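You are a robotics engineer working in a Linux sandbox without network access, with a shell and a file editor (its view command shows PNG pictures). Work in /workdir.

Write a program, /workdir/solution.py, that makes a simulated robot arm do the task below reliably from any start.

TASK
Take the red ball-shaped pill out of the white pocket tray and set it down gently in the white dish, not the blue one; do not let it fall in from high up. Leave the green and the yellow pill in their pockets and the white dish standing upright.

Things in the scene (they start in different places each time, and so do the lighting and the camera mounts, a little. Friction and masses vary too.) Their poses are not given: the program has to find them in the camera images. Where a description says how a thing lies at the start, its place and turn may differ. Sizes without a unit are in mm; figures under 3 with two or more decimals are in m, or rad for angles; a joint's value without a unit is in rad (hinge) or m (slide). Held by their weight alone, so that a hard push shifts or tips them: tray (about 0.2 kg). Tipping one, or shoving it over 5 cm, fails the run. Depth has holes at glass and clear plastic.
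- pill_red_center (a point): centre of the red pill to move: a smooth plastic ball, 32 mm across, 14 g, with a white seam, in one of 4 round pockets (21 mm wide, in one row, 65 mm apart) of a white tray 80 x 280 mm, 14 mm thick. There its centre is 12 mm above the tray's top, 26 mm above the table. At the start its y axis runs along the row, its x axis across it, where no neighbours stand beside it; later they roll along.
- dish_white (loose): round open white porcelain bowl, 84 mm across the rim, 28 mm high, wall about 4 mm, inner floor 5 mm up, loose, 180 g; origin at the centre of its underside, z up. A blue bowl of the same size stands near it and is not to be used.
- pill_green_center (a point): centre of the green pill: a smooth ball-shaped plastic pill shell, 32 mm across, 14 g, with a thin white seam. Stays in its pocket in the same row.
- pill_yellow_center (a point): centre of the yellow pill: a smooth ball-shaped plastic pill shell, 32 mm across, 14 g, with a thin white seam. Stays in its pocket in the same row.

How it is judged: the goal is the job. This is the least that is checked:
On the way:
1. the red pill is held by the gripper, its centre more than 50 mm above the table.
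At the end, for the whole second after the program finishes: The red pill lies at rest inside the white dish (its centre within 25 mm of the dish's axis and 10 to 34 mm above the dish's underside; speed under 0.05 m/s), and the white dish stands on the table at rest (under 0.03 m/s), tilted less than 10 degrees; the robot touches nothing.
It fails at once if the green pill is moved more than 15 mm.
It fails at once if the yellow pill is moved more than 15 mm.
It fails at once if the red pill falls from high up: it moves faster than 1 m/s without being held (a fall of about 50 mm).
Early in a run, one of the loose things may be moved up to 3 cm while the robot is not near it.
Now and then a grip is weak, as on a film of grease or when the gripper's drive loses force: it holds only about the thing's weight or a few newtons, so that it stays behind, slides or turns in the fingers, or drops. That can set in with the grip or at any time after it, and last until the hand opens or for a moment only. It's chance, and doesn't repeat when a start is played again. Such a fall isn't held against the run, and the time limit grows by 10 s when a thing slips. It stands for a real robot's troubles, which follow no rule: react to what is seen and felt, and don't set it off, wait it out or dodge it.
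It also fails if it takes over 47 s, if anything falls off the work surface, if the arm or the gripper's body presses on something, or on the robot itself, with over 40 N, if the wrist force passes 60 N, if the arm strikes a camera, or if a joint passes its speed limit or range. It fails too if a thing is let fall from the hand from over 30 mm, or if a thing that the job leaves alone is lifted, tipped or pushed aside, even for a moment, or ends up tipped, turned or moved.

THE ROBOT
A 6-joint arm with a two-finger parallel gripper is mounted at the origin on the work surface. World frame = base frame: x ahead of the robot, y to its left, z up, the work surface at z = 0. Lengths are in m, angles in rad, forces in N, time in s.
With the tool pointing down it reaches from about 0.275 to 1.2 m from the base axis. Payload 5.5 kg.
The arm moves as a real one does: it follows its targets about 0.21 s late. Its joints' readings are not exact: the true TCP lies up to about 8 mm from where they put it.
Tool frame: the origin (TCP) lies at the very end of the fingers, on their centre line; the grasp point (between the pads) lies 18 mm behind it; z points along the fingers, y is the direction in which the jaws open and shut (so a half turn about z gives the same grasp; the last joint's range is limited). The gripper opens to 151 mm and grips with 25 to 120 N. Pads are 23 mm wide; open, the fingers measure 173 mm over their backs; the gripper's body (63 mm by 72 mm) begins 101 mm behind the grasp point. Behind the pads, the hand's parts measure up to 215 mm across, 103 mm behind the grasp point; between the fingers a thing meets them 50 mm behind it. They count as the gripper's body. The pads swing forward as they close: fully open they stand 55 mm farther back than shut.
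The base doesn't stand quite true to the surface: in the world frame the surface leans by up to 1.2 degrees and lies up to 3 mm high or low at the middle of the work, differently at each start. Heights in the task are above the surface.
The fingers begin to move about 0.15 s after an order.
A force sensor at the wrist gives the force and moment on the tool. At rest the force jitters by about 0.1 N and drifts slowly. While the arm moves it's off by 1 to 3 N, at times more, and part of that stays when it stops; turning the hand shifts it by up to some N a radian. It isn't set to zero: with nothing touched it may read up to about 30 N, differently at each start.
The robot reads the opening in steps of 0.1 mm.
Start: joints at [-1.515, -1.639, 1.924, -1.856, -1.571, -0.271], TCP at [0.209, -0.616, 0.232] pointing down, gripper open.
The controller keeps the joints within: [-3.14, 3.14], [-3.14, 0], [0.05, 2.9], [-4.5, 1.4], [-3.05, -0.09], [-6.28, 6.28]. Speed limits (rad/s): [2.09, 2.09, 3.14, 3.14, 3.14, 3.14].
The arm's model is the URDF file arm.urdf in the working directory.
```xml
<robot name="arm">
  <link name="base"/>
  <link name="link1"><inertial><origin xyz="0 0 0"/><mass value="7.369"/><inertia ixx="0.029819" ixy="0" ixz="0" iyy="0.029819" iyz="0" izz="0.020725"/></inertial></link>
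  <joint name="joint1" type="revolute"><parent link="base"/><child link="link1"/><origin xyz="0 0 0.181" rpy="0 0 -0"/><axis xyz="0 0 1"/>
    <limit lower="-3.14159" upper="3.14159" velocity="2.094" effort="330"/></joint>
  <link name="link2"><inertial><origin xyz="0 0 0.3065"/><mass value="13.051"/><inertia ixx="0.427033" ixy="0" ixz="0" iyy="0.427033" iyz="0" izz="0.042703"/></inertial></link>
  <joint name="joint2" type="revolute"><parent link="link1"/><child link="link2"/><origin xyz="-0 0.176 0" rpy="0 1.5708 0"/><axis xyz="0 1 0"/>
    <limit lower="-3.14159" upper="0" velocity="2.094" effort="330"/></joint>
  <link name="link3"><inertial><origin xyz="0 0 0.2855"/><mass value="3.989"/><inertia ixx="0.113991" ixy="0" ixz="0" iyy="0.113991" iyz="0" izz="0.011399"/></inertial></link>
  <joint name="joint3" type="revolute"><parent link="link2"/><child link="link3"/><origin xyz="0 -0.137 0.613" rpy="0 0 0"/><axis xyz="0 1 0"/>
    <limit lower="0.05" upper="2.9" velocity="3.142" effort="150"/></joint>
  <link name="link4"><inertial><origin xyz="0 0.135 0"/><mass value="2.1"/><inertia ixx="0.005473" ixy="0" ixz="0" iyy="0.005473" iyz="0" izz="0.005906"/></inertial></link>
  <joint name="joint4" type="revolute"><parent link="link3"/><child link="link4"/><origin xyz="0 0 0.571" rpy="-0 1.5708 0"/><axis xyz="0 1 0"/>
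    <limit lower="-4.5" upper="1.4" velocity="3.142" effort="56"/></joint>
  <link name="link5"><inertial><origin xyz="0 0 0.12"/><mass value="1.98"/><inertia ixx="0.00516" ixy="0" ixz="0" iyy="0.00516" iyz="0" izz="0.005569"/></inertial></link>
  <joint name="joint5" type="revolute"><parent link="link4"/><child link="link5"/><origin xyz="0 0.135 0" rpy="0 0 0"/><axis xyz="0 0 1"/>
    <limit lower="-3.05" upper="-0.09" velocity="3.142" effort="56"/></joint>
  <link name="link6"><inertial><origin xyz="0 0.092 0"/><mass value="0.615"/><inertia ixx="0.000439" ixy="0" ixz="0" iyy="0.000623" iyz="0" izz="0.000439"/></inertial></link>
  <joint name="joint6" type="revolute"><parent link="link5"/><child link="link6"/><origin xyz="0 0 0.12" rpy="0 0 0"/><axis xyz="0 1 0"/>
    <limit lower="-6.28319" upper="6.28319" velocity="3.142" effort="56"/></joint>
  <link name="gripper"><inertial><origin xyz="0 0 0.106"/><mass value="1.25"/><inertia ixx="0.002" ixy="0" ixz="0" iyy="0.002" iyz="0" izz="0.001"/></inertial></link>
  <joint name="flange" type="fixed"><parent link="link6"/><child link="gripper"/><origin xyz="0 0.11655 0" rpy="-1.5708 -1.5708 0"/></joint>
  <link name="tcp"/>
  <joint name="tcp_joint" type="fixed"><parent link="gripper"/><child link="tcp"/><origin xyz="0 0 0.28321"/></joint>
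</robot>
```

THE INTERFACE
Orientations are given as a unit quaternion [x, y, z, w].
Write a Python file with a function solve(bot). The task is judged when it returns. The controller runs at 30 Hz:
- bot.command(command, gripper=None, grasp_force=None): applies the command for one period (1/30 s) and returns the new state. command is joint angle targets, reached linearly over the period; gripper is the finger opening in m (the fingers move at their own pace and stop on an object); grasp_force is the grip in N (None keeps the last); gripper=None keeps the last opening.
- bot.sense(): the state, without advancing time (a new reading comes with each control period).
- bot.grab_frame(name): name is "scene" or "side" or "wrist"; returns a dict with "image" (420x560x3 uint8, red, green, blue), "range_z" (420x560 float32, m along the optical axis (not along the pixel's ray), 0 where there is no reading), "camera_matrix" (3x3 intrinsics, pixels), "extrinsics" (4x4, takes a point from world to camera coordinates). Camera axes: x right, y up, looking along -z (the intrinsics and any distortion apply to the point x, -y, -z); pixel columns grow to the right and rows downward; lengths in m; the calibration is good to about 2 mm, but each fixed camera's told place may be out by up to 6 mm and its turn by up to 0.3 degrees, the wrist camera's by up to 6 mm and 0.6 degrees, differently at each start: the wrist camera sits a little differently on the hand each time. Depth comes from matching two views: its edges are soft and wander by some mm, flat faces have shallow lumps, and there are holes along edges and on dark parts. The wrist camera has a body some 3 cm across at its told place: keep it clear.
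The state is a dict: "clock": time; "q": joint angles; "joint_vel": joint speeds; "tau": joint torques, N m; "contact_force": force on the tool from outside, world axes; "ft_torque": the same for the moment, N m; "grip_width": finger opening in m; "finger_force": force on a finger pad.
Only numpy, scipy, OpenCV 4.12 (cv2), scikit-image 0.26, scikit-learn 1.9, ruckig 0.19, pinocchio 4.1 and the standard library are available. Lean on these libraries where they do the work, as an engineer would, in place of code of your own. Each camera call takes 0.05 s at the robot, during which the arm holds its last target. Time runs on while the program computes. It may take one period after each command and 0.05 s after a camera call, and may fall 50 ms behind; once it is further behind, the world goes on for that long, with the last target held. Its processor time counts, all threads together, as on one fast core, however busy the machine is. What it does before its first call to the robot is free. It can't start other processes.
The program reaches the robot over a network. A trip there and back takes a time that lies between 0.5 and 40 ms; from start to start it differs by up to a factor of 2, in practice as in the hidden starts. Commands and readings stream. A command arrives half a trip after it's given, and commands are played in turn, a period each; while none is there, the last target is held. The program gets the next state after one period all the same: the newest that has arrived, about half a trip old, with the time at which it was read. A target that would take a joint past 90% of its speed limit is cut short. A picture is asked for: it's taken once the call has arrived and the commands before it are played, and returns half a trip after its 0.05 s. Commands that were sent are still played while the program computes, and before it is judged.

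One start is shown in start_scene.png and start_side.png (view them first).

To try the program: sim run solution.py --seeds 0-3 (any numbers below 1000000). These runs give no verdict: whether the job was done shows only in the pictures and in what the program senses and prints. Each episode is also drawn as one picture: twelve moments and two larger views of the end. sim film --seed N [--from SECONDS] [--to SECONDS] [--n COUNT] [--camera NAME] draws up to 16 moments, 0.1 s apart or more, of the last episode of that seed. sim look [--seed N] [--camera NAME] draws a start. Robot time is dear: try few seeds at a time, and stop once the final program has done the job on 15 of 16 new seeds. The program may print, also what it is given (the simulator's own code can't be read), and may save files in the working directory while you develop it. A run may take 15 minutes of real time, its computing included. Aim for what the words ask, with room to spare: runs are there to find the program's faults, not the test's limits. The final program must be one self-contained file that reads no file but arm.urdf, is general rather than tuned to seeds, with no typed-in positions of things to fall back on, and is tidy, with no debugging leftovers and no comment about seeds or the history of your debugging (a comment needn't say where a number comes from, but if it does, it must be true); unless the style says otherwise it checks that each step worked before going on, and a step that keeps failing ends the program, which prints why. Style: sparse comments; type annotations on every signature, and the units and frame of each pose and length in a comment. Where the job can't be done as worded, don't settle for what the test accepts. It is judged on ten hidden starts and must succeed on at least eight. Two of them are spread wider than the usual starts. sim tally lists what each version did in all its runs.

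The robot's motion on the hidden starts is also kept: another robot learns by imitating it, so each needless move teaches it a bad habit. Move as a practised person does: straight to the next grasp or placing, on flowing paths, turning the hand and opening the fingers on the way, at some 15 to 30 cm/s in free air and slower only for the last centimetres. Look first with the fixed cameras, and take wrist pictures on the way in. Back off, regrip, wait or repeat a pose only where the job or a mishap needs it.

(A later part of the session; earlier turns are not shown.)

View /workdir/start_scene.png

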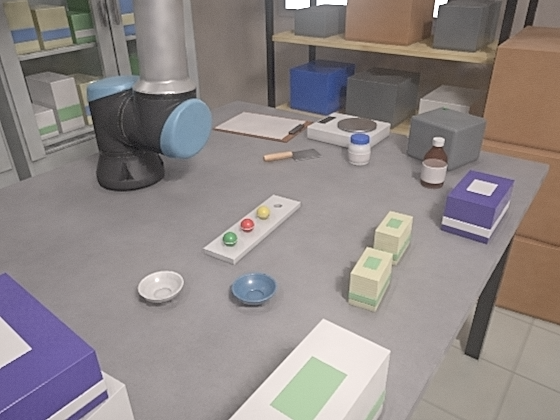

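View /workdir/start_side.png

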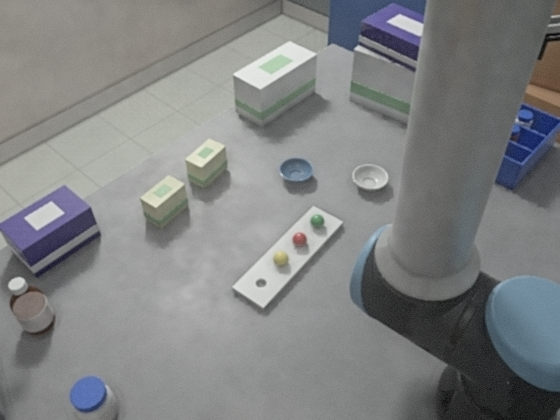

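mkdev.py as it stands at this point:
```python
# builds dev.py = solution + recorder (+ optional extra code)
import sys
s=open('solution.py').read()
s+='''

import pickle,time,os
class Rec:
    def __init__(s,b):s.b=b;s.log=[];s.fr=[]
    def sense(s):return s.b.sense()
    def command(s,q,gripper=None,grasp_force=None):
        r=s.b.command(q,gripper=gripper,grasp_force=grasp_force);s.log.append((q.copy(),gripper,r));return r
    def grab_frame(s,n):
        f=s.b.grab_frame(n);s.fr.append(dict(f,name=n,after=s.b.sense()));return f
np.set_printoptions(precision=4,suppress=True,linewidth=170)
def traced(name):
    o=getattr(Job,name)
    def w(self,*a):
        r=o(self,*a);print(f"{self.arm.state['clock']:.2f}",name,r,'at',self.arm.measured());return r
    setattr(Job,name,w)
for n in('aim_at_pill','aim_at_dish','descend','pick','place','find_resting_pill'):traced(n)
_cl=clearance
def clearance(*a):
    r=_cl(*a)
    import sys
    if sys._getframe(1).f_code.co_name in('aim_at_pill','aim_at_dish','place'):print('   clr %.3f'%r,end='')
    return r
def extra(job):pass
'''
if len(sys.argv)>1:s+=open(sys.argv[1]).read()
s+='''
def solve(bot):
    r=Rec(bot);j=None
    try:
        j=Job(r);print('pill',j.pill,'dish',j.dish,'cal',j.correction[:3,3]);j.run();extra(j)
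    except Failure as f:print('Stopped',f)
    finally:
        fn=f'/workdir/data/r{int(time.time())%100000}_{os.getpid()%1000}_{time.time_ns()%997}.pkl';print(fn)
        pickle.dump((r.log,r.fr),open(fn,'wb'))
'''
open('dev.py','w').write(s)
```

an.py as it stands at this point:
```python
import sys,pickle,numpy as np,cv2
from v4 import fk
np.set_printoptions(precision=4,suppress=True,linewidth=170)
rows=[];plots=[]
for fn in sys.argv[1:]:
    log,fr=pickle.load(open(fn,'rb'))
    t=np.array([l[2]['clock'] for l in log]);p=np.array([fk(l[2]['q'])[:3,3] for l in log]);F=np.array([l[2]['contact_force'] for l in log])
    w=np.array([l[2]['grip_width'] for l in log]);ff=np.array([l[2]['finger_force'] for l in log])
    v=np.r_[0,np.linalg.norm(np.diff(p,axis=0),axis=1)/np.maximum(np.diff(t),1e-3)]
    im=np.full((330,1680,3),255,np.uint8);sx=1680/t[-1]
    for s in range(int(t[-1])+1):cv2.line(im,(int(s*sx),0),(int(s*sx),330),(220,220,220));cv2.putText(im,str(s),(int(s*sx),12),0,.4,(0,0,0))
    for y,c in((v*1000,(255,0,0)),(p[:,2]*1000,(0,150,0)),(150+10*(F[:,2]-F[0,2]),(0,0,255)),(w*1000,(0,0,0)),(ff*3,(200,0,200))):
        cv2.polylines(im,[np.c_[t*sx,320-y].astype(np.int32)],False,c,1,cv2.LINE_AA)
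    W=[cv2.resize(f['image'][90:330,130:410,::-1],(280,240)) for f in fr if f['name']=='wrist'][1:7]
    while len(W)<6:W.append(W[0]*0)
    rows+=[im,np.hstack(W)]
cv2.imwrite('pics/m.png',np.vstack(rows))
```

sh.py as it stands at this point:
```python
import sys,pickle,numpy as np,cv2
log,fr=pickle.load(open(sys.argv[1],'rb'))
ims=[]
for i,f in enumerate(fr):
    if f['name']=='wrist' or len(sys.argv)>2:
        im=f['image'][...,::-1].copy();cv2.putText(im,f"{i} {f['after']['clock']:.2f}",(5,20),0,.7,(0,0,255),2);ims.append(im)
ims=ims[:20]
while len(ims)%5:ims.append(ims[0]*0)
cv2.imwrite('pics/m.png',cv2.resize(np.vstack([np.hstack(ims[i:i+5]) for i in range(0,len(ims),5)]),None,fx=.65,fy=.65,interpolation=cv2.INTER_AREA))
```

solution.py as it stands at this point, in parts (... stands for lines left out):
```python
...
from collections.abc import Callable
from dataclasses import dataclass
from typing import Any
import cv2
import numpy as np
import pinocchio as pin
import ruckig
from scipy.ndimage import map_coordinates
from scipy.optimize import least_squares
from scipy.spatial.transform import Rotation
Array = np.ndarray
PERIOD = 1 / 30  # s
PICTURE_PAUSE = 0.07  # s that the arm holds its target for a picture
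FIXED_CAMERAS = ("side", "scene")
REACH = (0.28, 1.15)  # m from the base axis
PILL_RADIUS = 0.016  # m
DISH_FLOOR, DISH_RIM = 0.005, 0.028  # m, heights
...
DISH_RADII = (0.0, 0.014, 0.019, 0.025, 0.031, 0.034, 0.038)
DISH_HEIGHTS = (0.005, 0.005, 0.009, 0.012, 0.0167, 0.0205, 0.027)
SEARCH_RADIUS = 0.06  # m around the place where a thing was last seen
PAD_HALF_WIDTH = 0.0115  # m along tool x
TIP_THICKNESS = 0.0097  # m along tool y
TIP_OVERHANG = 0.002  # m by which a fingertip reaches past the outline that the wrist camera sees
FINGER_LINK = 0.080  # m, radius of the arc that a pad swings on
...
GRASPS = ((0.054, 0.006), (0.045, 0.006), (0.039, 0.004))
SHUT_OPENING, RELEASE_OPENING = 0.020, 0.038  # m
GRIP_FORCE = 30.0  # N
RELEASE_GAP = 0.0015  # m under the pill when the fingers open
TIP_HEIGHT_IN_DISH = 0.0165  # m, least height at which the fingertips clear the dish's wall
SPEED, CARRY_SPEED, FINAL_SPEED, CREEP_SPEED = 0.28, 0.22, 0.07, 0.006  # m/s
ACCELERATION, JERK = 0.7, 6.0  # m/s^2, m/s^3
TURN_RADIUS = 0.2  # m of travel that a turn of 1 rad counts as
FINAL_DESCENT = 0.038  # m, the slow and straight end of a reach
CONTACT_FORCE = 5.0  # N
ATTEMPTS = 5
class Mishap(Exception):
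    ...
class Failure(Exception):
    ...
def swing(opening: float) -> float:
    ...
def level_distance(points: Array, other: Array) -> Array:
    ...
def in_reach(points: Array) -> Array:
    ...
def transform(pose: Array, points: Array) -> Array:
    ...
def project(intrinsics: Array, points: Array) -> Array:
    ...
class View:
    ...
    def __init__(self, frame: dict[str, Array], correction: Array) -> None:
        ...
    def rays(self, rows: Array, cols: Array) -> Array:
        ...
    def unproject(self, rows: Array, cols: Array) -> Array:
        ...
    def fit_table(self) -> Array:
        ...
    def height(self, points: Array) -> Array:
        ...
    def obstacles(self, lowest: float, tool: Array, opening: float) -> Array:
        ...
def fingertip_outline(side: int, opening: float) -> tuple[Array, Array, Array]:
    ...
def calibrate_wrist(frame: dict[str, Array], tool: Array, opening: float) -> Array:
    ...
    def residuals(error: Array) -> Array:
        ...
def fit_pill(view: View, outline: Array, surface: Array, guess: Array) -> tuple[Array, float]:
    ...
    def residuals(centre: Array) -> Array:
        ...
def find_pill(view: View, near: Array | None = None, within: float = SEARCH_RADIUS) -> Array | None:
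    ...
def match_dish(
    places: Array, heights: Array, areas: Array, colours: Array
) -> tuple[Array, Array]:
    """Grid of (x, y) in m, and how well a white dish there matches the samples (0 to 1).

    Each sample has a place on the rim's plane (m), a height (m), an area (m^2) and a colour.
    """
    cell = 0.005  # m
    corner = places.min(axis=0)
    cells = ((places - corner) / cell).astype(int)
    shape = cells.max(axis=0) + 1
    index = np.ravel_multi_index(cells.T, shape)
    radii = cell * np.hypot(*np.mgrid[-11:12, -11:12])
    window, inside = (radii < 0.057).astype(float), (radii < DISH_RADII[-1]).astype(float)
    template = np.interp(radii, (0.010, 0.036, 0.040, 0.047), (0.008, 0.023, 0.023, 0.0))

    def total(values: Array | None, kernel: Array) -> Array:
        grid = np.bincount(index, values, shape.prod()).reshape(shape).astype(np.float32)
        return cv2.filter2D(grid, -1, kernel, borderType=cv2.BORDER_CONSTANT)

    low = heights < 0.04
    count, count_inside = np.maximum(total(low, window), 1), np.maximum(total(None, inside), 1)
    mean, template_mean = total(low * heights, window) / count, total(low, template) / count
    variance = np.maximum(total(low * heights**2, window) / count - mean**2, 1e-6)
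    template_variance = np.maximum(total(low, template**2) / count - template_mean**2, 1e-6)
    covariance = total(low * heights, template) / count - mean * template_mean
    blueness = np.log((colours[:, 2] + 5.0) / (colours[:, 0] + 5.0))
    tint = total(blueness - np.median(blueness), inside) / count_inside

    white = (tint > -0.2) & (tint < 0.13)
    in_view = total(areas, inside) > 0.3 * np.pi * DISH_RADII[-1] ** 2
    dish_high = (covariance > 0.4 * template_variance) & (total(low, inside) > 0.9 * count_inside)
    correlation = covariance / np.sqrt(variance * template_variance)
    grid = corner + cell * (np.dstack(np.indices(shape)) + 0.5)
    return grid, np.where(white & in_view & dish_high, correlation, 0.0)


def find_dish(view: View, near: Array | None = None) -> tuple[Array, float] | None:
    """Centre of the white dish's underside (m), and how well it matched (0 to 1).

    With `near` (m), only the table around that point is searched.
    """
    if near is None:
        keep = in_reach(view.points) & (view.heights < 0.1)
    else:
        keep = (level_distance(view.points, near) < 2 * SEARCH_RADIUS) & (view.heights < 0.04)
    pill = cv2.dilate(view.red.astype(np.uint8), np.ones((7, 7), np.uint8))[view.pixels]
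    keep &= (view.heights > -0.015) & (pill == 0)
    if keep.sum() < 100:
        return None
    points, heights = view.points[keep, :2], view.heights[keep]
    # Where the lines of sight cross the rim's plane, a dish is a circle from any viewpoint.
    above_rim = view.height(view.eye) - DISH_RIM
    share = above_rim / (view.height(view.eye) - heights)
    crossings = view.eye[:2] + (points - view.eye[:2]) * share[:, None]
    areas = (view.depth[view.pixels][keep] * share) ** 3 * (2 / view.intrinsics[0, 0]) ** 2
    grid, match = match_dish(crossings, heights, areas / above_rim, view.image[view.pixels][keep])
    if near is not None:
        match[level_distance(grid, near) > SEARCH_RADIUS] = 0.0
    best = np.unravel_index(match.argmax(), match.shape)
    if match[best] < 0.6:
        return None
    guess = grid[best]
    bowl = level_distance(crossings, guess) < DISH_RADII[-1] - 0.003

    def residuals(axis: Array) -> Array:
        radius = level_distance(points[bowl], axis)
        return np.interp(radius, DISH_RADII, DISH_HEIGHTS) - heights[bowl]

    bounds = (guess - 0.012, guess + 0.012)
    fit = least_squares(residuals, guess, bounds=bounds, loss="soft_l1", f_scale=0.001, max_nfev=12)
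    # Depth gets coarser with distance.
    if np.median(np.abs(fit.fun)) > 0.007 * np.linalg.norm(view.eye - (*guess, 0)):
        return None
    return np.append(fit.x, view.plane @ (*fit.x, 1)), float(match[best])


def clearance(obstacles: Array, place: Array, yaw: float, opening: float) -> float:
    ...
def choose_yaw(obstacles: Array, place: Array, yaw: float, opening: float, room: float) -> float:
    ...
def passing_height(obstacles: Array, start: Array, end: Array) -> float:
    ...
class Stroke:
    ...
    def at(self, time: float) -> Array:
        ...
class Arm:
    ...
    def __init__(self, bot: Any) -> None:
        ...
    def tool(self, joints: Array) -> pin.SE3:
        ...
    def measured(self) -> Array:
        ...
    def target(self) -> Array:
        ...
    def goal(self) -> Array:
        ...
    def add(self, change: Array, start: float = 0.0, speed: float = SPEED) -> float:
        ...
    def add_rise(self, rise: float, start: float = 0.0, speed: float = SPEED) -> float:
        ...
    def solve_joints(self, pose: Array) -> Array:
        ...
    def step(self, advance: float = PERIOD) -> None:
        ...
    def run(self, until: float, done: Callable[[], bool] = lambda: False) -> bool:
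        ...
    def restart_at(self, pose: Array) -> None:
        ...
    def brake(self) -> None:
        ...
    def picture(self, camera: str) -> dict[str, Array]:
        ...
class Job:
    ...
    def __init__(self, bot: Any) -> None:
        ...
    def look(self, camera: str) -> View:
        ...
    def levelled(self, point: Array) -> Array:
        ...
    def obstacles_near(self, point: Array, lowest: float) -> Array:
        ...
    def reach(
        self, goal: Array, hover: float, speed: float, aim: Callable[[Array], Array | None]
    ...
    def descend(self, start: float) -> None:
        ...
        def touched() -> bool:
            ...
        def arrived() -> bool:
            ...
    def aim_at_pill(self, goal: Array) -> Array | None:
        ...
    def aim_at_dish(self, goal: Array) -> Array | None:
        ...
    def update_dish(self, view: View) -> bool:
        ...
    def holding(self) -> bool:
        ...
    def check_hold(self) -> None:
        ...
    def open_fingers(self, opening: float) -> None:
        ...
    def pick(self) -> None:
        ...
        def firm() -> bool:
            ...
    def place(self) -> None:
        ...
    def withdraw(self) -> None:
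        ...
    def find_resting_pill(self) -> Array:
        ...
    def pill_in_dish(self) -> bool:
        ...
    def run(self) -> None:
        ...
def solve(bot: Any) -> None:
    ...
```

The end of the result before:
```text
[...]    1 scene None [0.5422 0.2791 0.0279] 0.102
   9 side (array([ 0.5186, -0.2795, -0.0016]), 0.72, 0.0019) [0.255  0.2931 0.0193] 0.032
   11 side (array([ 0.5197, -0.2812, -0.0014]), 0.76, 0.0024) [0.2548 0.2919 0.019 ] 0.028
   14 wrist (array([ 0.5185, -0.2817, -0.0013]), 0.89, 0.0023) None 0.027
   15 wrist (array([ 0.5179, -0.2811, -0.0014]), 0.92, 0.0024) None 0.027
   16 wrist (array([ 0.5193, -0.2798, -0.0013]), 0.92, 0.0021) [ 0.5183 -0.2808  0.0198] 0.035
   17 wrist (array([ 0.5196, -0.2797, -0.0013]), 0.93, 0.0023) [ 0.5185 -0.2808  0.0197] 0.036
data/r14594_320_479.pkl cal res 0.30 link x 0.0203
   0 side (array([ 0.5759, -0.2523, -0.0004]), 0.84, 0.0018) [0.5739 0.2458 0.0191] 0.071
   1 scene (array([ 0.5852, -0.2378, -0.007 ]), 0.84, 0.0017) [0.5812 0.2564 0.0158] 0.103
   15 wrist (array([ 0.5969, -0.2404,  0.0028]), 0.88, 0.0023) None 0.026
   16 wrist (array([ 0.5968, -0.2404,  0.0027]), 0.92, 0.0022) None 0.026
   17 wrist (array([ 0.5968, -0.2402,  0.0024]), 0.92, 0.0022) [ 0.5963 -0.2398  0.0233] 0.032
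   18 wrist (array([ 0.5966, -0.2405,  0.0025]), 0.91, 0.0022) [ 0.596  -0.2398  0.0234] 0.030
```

```bash
cd /workdir; cat > t5.py <<'E'
import pickle,glob,sys,numpy as np
src=open('solution.py').read().replace("    return grid, np.where(white","    global D;D=(grid,np.where(in_view&dish_high,correlation,0),tint)\n    return grid, np.where(white")
import types;S=types.ModuleType('S');sys.modules['S']=S;exec(src,S.__dict__)
for fn in sorted(glob.glob('data/r*')):
    log,fr=pickle.load(open(fn,'rb'));s=fn[5:11]
    for f in fr[:2]:
        r=S.find_dish(S.View(f,np.eye(4)));g,M,t=S.D;s+=f"  {f['name']} {'ok' if r else 'NONE'} "
        for k in range(3):
            b=np.unravel_index(M.argmax(),M.shape);s+=f"({M[b]:.2f} t{t[b]:+.2f})";M[S.level_distance(g,g[b])<.05]=0
    print(s)
E
python t5.py
```

```text
r14275  side ok (0.80 t+0.35)(0.68 t-0.06)(0.52 t-0.13)  scene ok (0.86 t+0.28)(0.84 t-0.06)(0.83 t-0.17)
r14276  side ok (0.82 t-0.03)(0.78 t+0.37)(0.48 t-0.11)  scene ok (0.86 t-0.02)(0.85 t+0.38)(0.59 t-0.01)
r14425  side ok (0.80 t-0.01)(0.79 t+0.37)(0.48 t-0.01)  scene ok (0.93 t-0.01)(0.90 t+0.39)(0.64 t-0.01)
r14426  side ok (0.74 t+0.31)(0.71 t-0.08)(0.43 t-0.05)  scene ok (0.90 t+0.36)(0.78 t-0.08)(0.75 t-0.11)
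r14426  side ok (0.81 t+0.29)(0.79 t-0.04)(0.56 t-0.08)  scene ok (0.88 t-0.04)(0.87 t+0.31)(0.67 t-0.04)
r14426  side ok (0.79 t-0.03)(0.73 t+0.39)(0.28 t+0.68)  scene ok (0.89 t+0.42)(0.88 t-0.03)(0.83 t-0.01)
r14499  side ok (0.81 t-0.04)(0.77 t+0.37)(0.50 t-0.01)  scene ok (0.89 t+0.36)(0.86 t-0.04)(0.61 t-0.13)
r14549  side ok (0.81 t-0.05)(0.78 t+0.28)(0.49 t-0.08)  scene NONE (0.89 t-0.03)(0.88 t-0.05)(0.85 t+0.35)
r14594  side ok (0.84 t-0.04)(0.77 t+0.28)(0.48 t-0.06)  scene ok (0.89 t+0.29)(0.84 t-0.04)(0.67 t-0.03)
```

```bash
cd /workdir; cat > t6.py <<'E'
import pickle,glob,sys,numpy as np,cv2
src=open('solution.py').read().replace("    return grid, np.where(white","    global D;D=(grid,np.where(in_view&dish_high,correlation,0),tint,count_inside,total(areas, inside)/(np.pi*.038**2),count)\n    return grid, np.where(white")
import types;S=types.ModuleType('S');sys.modules['S']=S;exec(src,S.__dict__)
ims=[]
for fn in sorted(glob.glob('data/r*'))[:9]:
    log,fr=pickle.load(open(fn,'rb'));f=fr[1];im=f['image'][...,::-1].copy()
    r=S.find_dish(S.View(f,np.eye(4)));g,M,t,n,a,c=S.D;s=''
    for k in range(4):
        b=np.unravel_index(M.argmax(),M.shape);s+=f"({M[b]:.2f} n{n[b]:.0f} c{c[b]:.0f} a{a[b]:.2f} {g[b].round(2)})"
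        u=S.project(f['camera_matrix'],S.transform(f['extrinsics'],np.array([[*g[b],.028]])))[0].astype(int)
        cv2.circle(im,tuple(u),3,(0,0,255),-1);cv2.putText(im,f'{M[b]:.2f}',tuple(u+8),0,.5,(0,0,255),1);M[S.level_distance(g,g[b])<.05]=0
    print(s);ims.append(im)
cv2.imwrite('pics/m.png',np.vstack([np.hstack(ims[i:i+3]) for i in(0,3,6)]))
E
python t6.py
```

View /workdir/pics/m.png

```text
(0.86 n194 c401 a0.89 [ 0.59 -0.24])(0.84 n181 c354 a0.90 [ 0.49 -0.28])(0.83 n6 c9 a0.35 [-0.82  0.4 ])(0.57 n11 c26 a0.59 [-0.79  0.35])
(0.86 n175 c347 a0.89 [ 0.54 -0.25])(0.85 n172 c339 a0.92 [ 0.64 -0.15])(0.59 n12 c17 a0.69 [-0.91  0.22])(0.58 n69 c162 a0.74 [0.63 0.18])
(0.93 n163 c333 a0.90 [ 0.63 -0.14])(0.90 n128 c257 a0.84 [ 0.44 -0.21])(0.64 n24 c47 a0.98 [-0.74  0.07])(0.62 n18 c40 a0.96 [-0.8   0.27])
(0.90 n229 c467 a0.90 [ 0.67 -0.27])(0.78 n169 c344 a0.89 [ 0.56 -0.23])(0.75 n7 c17 a0.40 [-0.78  0.34])(0.66 n55 c122 a0.65 [0.57 0.2 ])
(0.88 n175 c363 a0.86 [ 0.48 -0.3 ])(0.87 n179 c381 a0.86 [ 0.63 -0.18])(0.67 n12 c25 a0.66 [-0.85  0.24])(0.65 n10 c14 a0.33 [-0.68 -0.07])
(0.89 n132 c267 a0.88 [ 0.45 -0.19])(0.88 n188 c363 a0.95 [ 0.56 -0.24])(0.83 n8 c17 a0.33 [-0.07  0.6 ])(0.69 n11 c16 a0.64 [-0.8   0.36])
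(0.89 n132 c256 a0.87 [ 0.42 -0.21])(0.86 n210 c449 a0.91 [ 0.7  -0.19])(0.61 n8 c19 a0.45 [-0.79  0.35])(0.55 n20 c40 a1.05 [-0.81  0.27])
(0.89 n12 c13 a0.33 [0.48 0.66])(0.88 n173 c355 a0.84 [ 0.53 -0.27])(0.85 n232 c477 a0.89 [ 0.66 -0.26])(0.75 n5 c12 a0.30 [-0.79  0.4 ])
(0.89 n113 c248 a0.75 [ 0.46 -0.22])(0.84 n174 c371 a0.86 [ 0.59 -0.24])(0.67 n21 c34 a0.84 [-0.74 -0.05])(0.67 n23 c38 a1.07 [-0.74  0.07])
```

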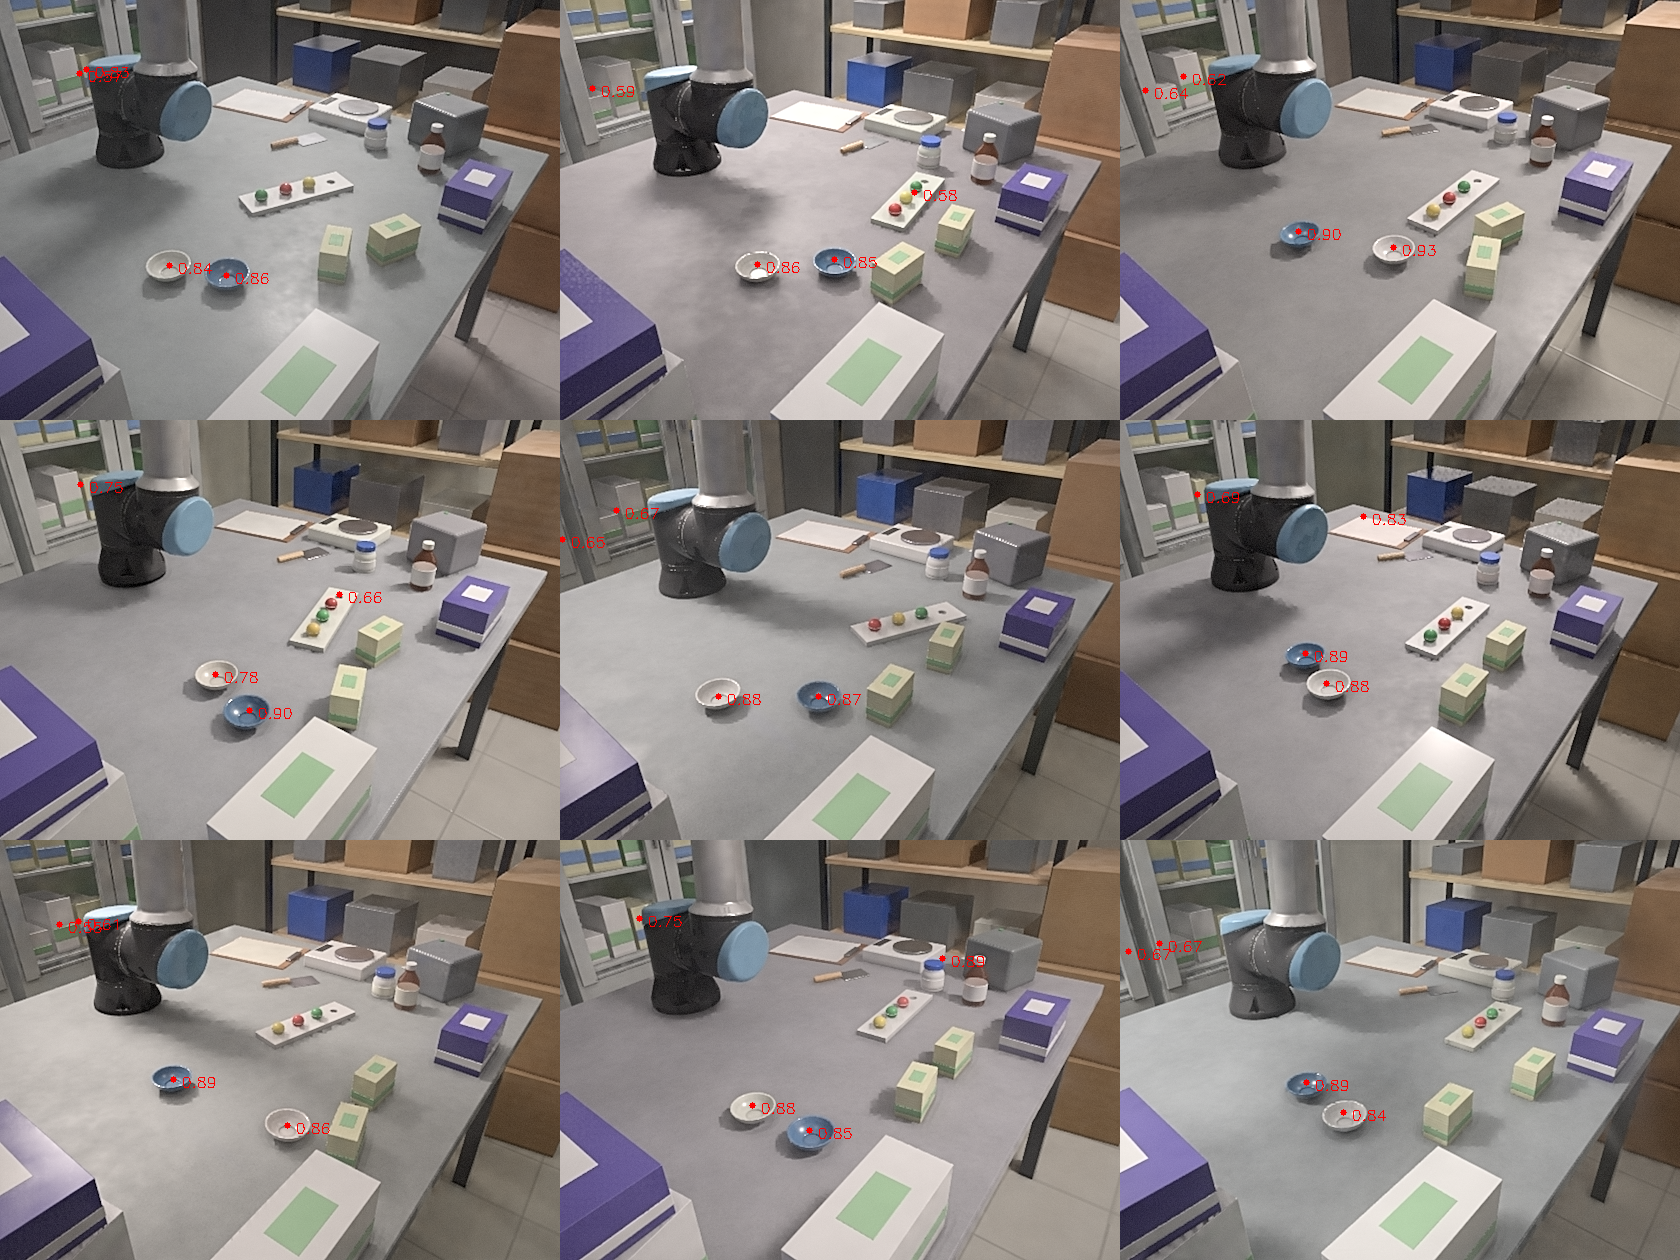

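```bash
cd /workdir; python - <<'E'
s=open('solution.py').read()
s=s.replace("    in_view = total(areas, inside) > 0.3 * np.pi * DISH_RADII[-1] ** 2\n","    in_view = (total(areas, inside) > 0.3 * np.pi * DISH_RADII[-1] ** 2) & (count_inside > 45)\n")
s=s.replace("> 0.007 * np.linalg.norm(view.eye","> 0.0042 * np.linalg.norm(view.eye")
open('solution.py','w').write(s)
E
python t5.py; cat > t7.py <<'E'
import pickle,glob,numpy as np
import solution as S
o=S.least_squares;L=[]
def ls(f,x,**k):
    r=o(f,x,**k);L.append(np.median(abs(r.fun)));return r
S.least_squares=ls
for fn in sorted(glob.glob('data/r*')):
    log,fr=pickle.load(open(fn,'rb'))
    for f in fr[:2]:
        v=S.View(f,np.eye(4));d=S.find_dish(v)[0]
        v.heights[S.level_distance(v.points,d)<.07]=0;L.clear();r=S.find_dish(v)
        if L:print(fn[5:11],f['name'],'dish hidden ->',r,L)
E
python t7.py
```

```text
r14275  side ok (0.80 t+0.35)(0.68 t-0.06)(0.52 t-0.13)  scene ok (0.86 t+0.28)(0.84 t-0.06)(0.43 t-0.01)
r14276  side ok (0.82 t-0.03)(0.78 t+0.37)(0.48 t-0.11)  scene ok (0.86 t-0.02)(0.85 t+0.38)(0.58 t-0.11)
r14425  side ok (0.80 t-0.01)(0.79 t+0.37)(0.48 t-0.01)  scene ok (0.93 t-0.01)(0.90 t+0.39)(0.56 t-0.01)
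r14426  side ok (0.74 t+0.31)(0.71 t-0.08)(0.43 t-0.05)  scene ok (0.90 t+0.36)(0.78 t-0.08)(0.66 t-0.06)
r14426  side ok (0.81 t+0.29)(0.79 t-0.04)(0.56 t-0.08)  scene ok (0.88 t-0.04)(0.87 t+0.31)(0.48 t-0.14)
r14426  side ok (0.79 t-0.03)(0.73 t+0.39)(0.28 t+0.68)  scene ok (0.89 t+0.42)(0.88 t-0.03)(0.51 t+0.00)
r14499  side ok (0.81 t-0.04)(0.77 t+0.37)(0.50 t-0.01)  scene ok (0.89 t+0.36)(0.86 t-0.04)(0.48 t-0.06)
r14549  side ok (0.81 t-0.05)(0.78 t+0.28)(0.49 t-0.08)  scene ok (0.88 t-0.05)(0.85 t+0.35)(0.57 t-0.12)
r14594  side ok (0.84 t-0.04)(0.77 t+0.28)(0.48 t-0.06)  scene ok (0.89 t+0.29)(0.84 t-0.04)(0.58 t-0.19)
r14426 scene dish hidden -> None [np.float64(0.00506056761778856)]
```

```bash
cd /workdir; sed -i "s/^DELAY=.*/DELAY=0.1/" drop.py; python mkdev.py drop.py; sim run dev.py --seeds 6
cat > blue.py <<'E'
MODE='blue'
_place=Job.place;_md=match_dish
def _p(self):
    global match_dish
    if hasattr(self,'once'):return _place(self)
    self.once=1;white=self.dish.copy();a=self.arm
    if MODE=='blue':
        match_dish=lambda p,h,ar,c:_md(p,h,ar,(c*np.where(c[:,2]>1.25*c[:,0].astype(float),1,0)[:,None].astype(np.uint8)*0+np.where((c[:,2]>1.25*c[:,0].astype(float))[:,None],100,np.where((h>.008)[:,None],[50,100,200],100))))
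        self.dish=find_dish(self.look('scene'))[0];print('blue at',self.dish)
        o=Job.aim_at_dish;Job.aim_at_dish=lambda s,g:(lambda r:None if r is None else r+[.003,.003,.003,0])(o(s,g))
        _place(self);Job.aim_at_dish=o;match_dish=_md;self.dish=white
    else:
        o=Job.aim_at_dish;Job.aim_at_dish=lambda s,g:(lambda r:None if r is None else r+[0,.0595,-.005,0])(o(s,g))
        _place(self);Job.aim_at_dish=o
    raise Mishap('staged')
Job.place=_p
E
python mkdev.py blue.py; sim run dev.py --seeds 9; sed -i "s/^MODE=.*/MODE='rim'/" blue.py;  python mkdev.py blue.py; sim run dev.py --seeds 10
```

```text
seed 6: ran (14.8 s, 0.12 s of it while the program computed)
  peaks (forces smoothed over 0.04 s; joint_speed as a share of its limit): {'wrist_N': 3.58, 'joint_speed': 0.34}
  printed:
    pill [0.4853 0.1604 0.0302] dish [ 0.6934 -0.1758 -0.001 ] cal [-0.0008  0.0007 -0.0041]
       clr 0.0433.57 aim_at_pill [ 0.4919  0.1569  0.0252 -1.7676] at [ 0.469   0.1107  0.1407 -1.7345]
       clr 0.0453.83 aim_at_pill [ 0.4917  0.1567  0.0243 -1.7676] at [ 0.4831  0.1511  0.1258 -1.7611]
    4.90 descend None at [ 0.4916  0.1567  0.0255 -1.7676]
    5.23 pick None at [ 0.4917  0.1567  0.0244 -1.7676]
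    5.9 s: the pill slipped out of the fingers
    6.70 find_resting_pill [0.4871 0.1614 0.0303] at [ 0.5174  0.1187  0.0799 -1.8466]
    7.00 aim_at_pill None at [ 0.5171  0.1192  0.08   -1.8468]
       clr 0.0457.23 aim_at_pill [ 0.4915  0.1576  0.0252 -1.8468] at [ 0.5083  0.1317  0.0827 -1.847 ]
       clr 0.0437.33 aim_at_pill [ 0.4919  0.1567  0.0246 -1.8468] at [ 0.5011  0.1422  0.084  -1.847 ]
    8.37 descend None at [ 0.4918  0.1567  0.026  -1.8468]
    8.72 pick None at [ 0.492   0.1567  0.0247 -1.8468]
    10.89 aim_at_dish [ 0.7235 -0.1884  0.0181 -2.3704] at [ 0.6632 -0.0963  0.0801 -2.2424]
    11.16 aim_at_dish [ 0.7233 -0.1882  0.0177 -2.3704] at [ 0.6956 -0.1443  0.0801 -2.3169]
    12.19 descend None at [ 0.7232 -0.1881  0.0191 -2.3704]
    12.43 place None at [ 0.7233 -0.1882  0.0178 -2.3704]
    13.43 find_resting_pill [ 0.7234 -0.1881  0.0226] at [ 0.7235 -0.1883  0.0856 -2.3704]
    Done: the red pill rests in the white dish, 1 mm off its axis.
    /workdir/data/r14847_744_905.pkl
seed 6 drawn, picture: /workdir/pics/film_15_6.png
1 run
seed 9: ran (19.14 s, 0.23 s of it while the program computed)
  peaks (forces smoothed over 0.04 s; joint_speed as a share of its limit): {'wrist_N': 4.61, 'joint_speed': 0.47}
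  printed:
    pill [0.5744 0.0448 0.0144] dish [ 0.4237 -0.3174 -0.0002] cal [-0.002  -0.0006 -0.0008]
       clr 0.0413.38 aim_at_pill [ 0.5839  0.0294  0.0203 -1.244 ] at [ 0.5496 -0.0022  0.1266 -1.2439]
       clr 0.0423.66 aim_at_pill [ 0.5839  0.0292  0.0207 -1.244 ] at [ 0.5708  0.0366  0.1106 -1.2436]
    4.73 descend None at [ 0.5838  0.0292  0.0219 -1.244 ]
    5.08 pick None at [ 0.5839  0.0292  0.0207 -1.244 ]
    blue at [ 0.6559 -0.1483 -0.0037]
    6.44 aim_at_dish [ 0.6658 -0.1624  0.0197 -1.244 ] at [ 0.618  -0.0533  0.0778 -1.244 ]
    6.72 aim_at_dish [ 0.6654 -0.1627  0.0191 -1.244 ] at [ 0.6402 -0.108   0.078  -1.244 ]
    7.81 descend None at [ 0.6683 -0.1596  0.0233 -1.244 ]
    8.04 place None at [ 0.6684 -0.1597  0.0223 -1.244 ]
    8.0 s: staged
    9.32 find_resting_pill [ 0.668  -0.1584  0.023 ] at [ 0.6686 -0.1597  0.087  -1.244 ]
       clr 0.000   clr 0.000   clr 0.00010.21 aim_at_pill [ 0.6681 -0.1581  0.0174  0.8504] at [ 0.6682 -0.1591  0.0856 -0.8   ]
       clr 0.000   clr 0.000   clr 0.00111.19 aim_at_pill [ 0.668  -0.1575  0.0174  0.8504] at [ 0.668  -0.1582  0.0558  0.3818]
    13.01 descend None at [ 0.6682 -0.1576  0.0187  0.8504]
    13.26 pick None at [ 0.6681 -0.1576  0.0177  0.8504]
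    14.82 aim_at_dish [ 0.4536 -0.3191  0.0243  0.8504] at [ 0.5326 -0.2493  0.081   0.8504]
    15.11 aim_at_dish None at [ 0.4835 -0.2825  0.081   0.8504]
    15.36 aim_at_dish [ 0.453  -0.3195  0.0247  0.8504] at [ 0.458  -0.3081  0.0777  0.8502]
    16.44 descend None at [ 0.453  -0.3195  0.0258  0.8504]
    16.68 place None at [ 0.453  -0.3195  0.0248  0.8504]
    17.68 find_resting_pill [ 0.4543 -0.3197  0.0274] at [ 0.4531 -0.3197  0.0904  0.8504]
    Done: the red pill rests in the white dish, 1 mm off its axis.
    /workdir/data/r14894_979_301.pkl
seed 9 drawn, picture: /workdir/pics/film_16_9.png
1 run
seed 10: ran (15.62 s, 0.15 s of it while the program computed)
  peaks (forces smoothed over 0.04 s; joint_speed as a share of its limit): {'wrist_N': 4.01, 'joint_speed': 0.28}
  printed:
    pill [0.6246 0.0186 0.0249] dish [ 0.6103 -0.1838  0.0016] cal [0.0048 0.0018 0.0038]
       clr 0.0433.33 aim_at_pill [ 0.6221  0.0135  0.0213 -2.1167] at [ 0.5964 -0.0262  0.1363 -2.0561]
       clr 0.0433.60 aim_at_pill [ 0.6217  0.0137  0.0211 -2.1167] at [ 0.6197  0.0099  0.1211 -2.105 ]
    4.67 descend None at [ 0.6216  0.0137  0.0224 -2.1167]
    5.01 pick None at [ 0.6217  0.0137  0.0212 -2.1167]
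    6.34 aim_at_dish [ 0.617  -0.2135  0.0169 -2.1167] at [ 0.6196 -0.1018  0.0829 -2.1166]
    6.71 aim_at_dish [ 0.6173 -0.2133  0.0166 -2.1167] at [ 0.6178 -0.1752  0.0813 -2.1169]
    7.75 descend None at [ 0.6173 -0.1538  0.013  -2.1166]
    7.98 place None at [ 0.6174 -0.1538  0.0118 -2.1166]
    8.0 s: staged
    9.28 find_resting_pill [ 0.6182 -0.1537  0.0181] at [ 0.6175 -0.1539  0.0855 -2.1166]
       clr 0.0179.38 aim_at_pill [ 0.6179 -0.1539  0.0103 -2.1167] at [ 0.6174 -0.1539  0.0863 -2.1167]
       clr 0.0189.56 aim_at_pill [ 0.6181 -0.1539  0.0102 -2.1167] at [ 0.6174 -0.1539  0.0864 -2.1167]
    10.59 descend None at [ 0.618  -0.1538  0.0116 -2.1167]
    10.93 pick None at [ 0.6181 -0.1539  0.0103 -2.1167]
    11.76 aim_at_dish [ 0.609  -0.2277  0.0173 -2.1167] at [ 0.6168 -0.1644  0.0751 -2.1164]
    11.93 aim_at_dish [ 0.609  -0.2274  0.0174 -2.1167] at [ 0.6127 -0.1871  0.0812 -2.1166]
    12.97 descend None at [ 0.6089 -0.2273  0.0188 -2.1167]
    13.20 place None at [ 0.6089 -0.2274  0.0175 -2.1167]
    14.20 find_resting_pill [ 0.6084 -0.2278  0.0224] at [ 0.6091 -0.2275  0.0853 -2.1166]
    Done: the red pill rests in the white dish, 1 mm off its axis.
    /workdir/data/r14934_167_460.pkl
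seed 10 drawn, picture: /workdir/pics/film_17_10.png
1 run
```

View /workdir/pics/film_16_9.png

```bash
cd /workdir; python an.py data/r14847* data/r14894* data/r14934*
```

View /workdir/pics/m.png

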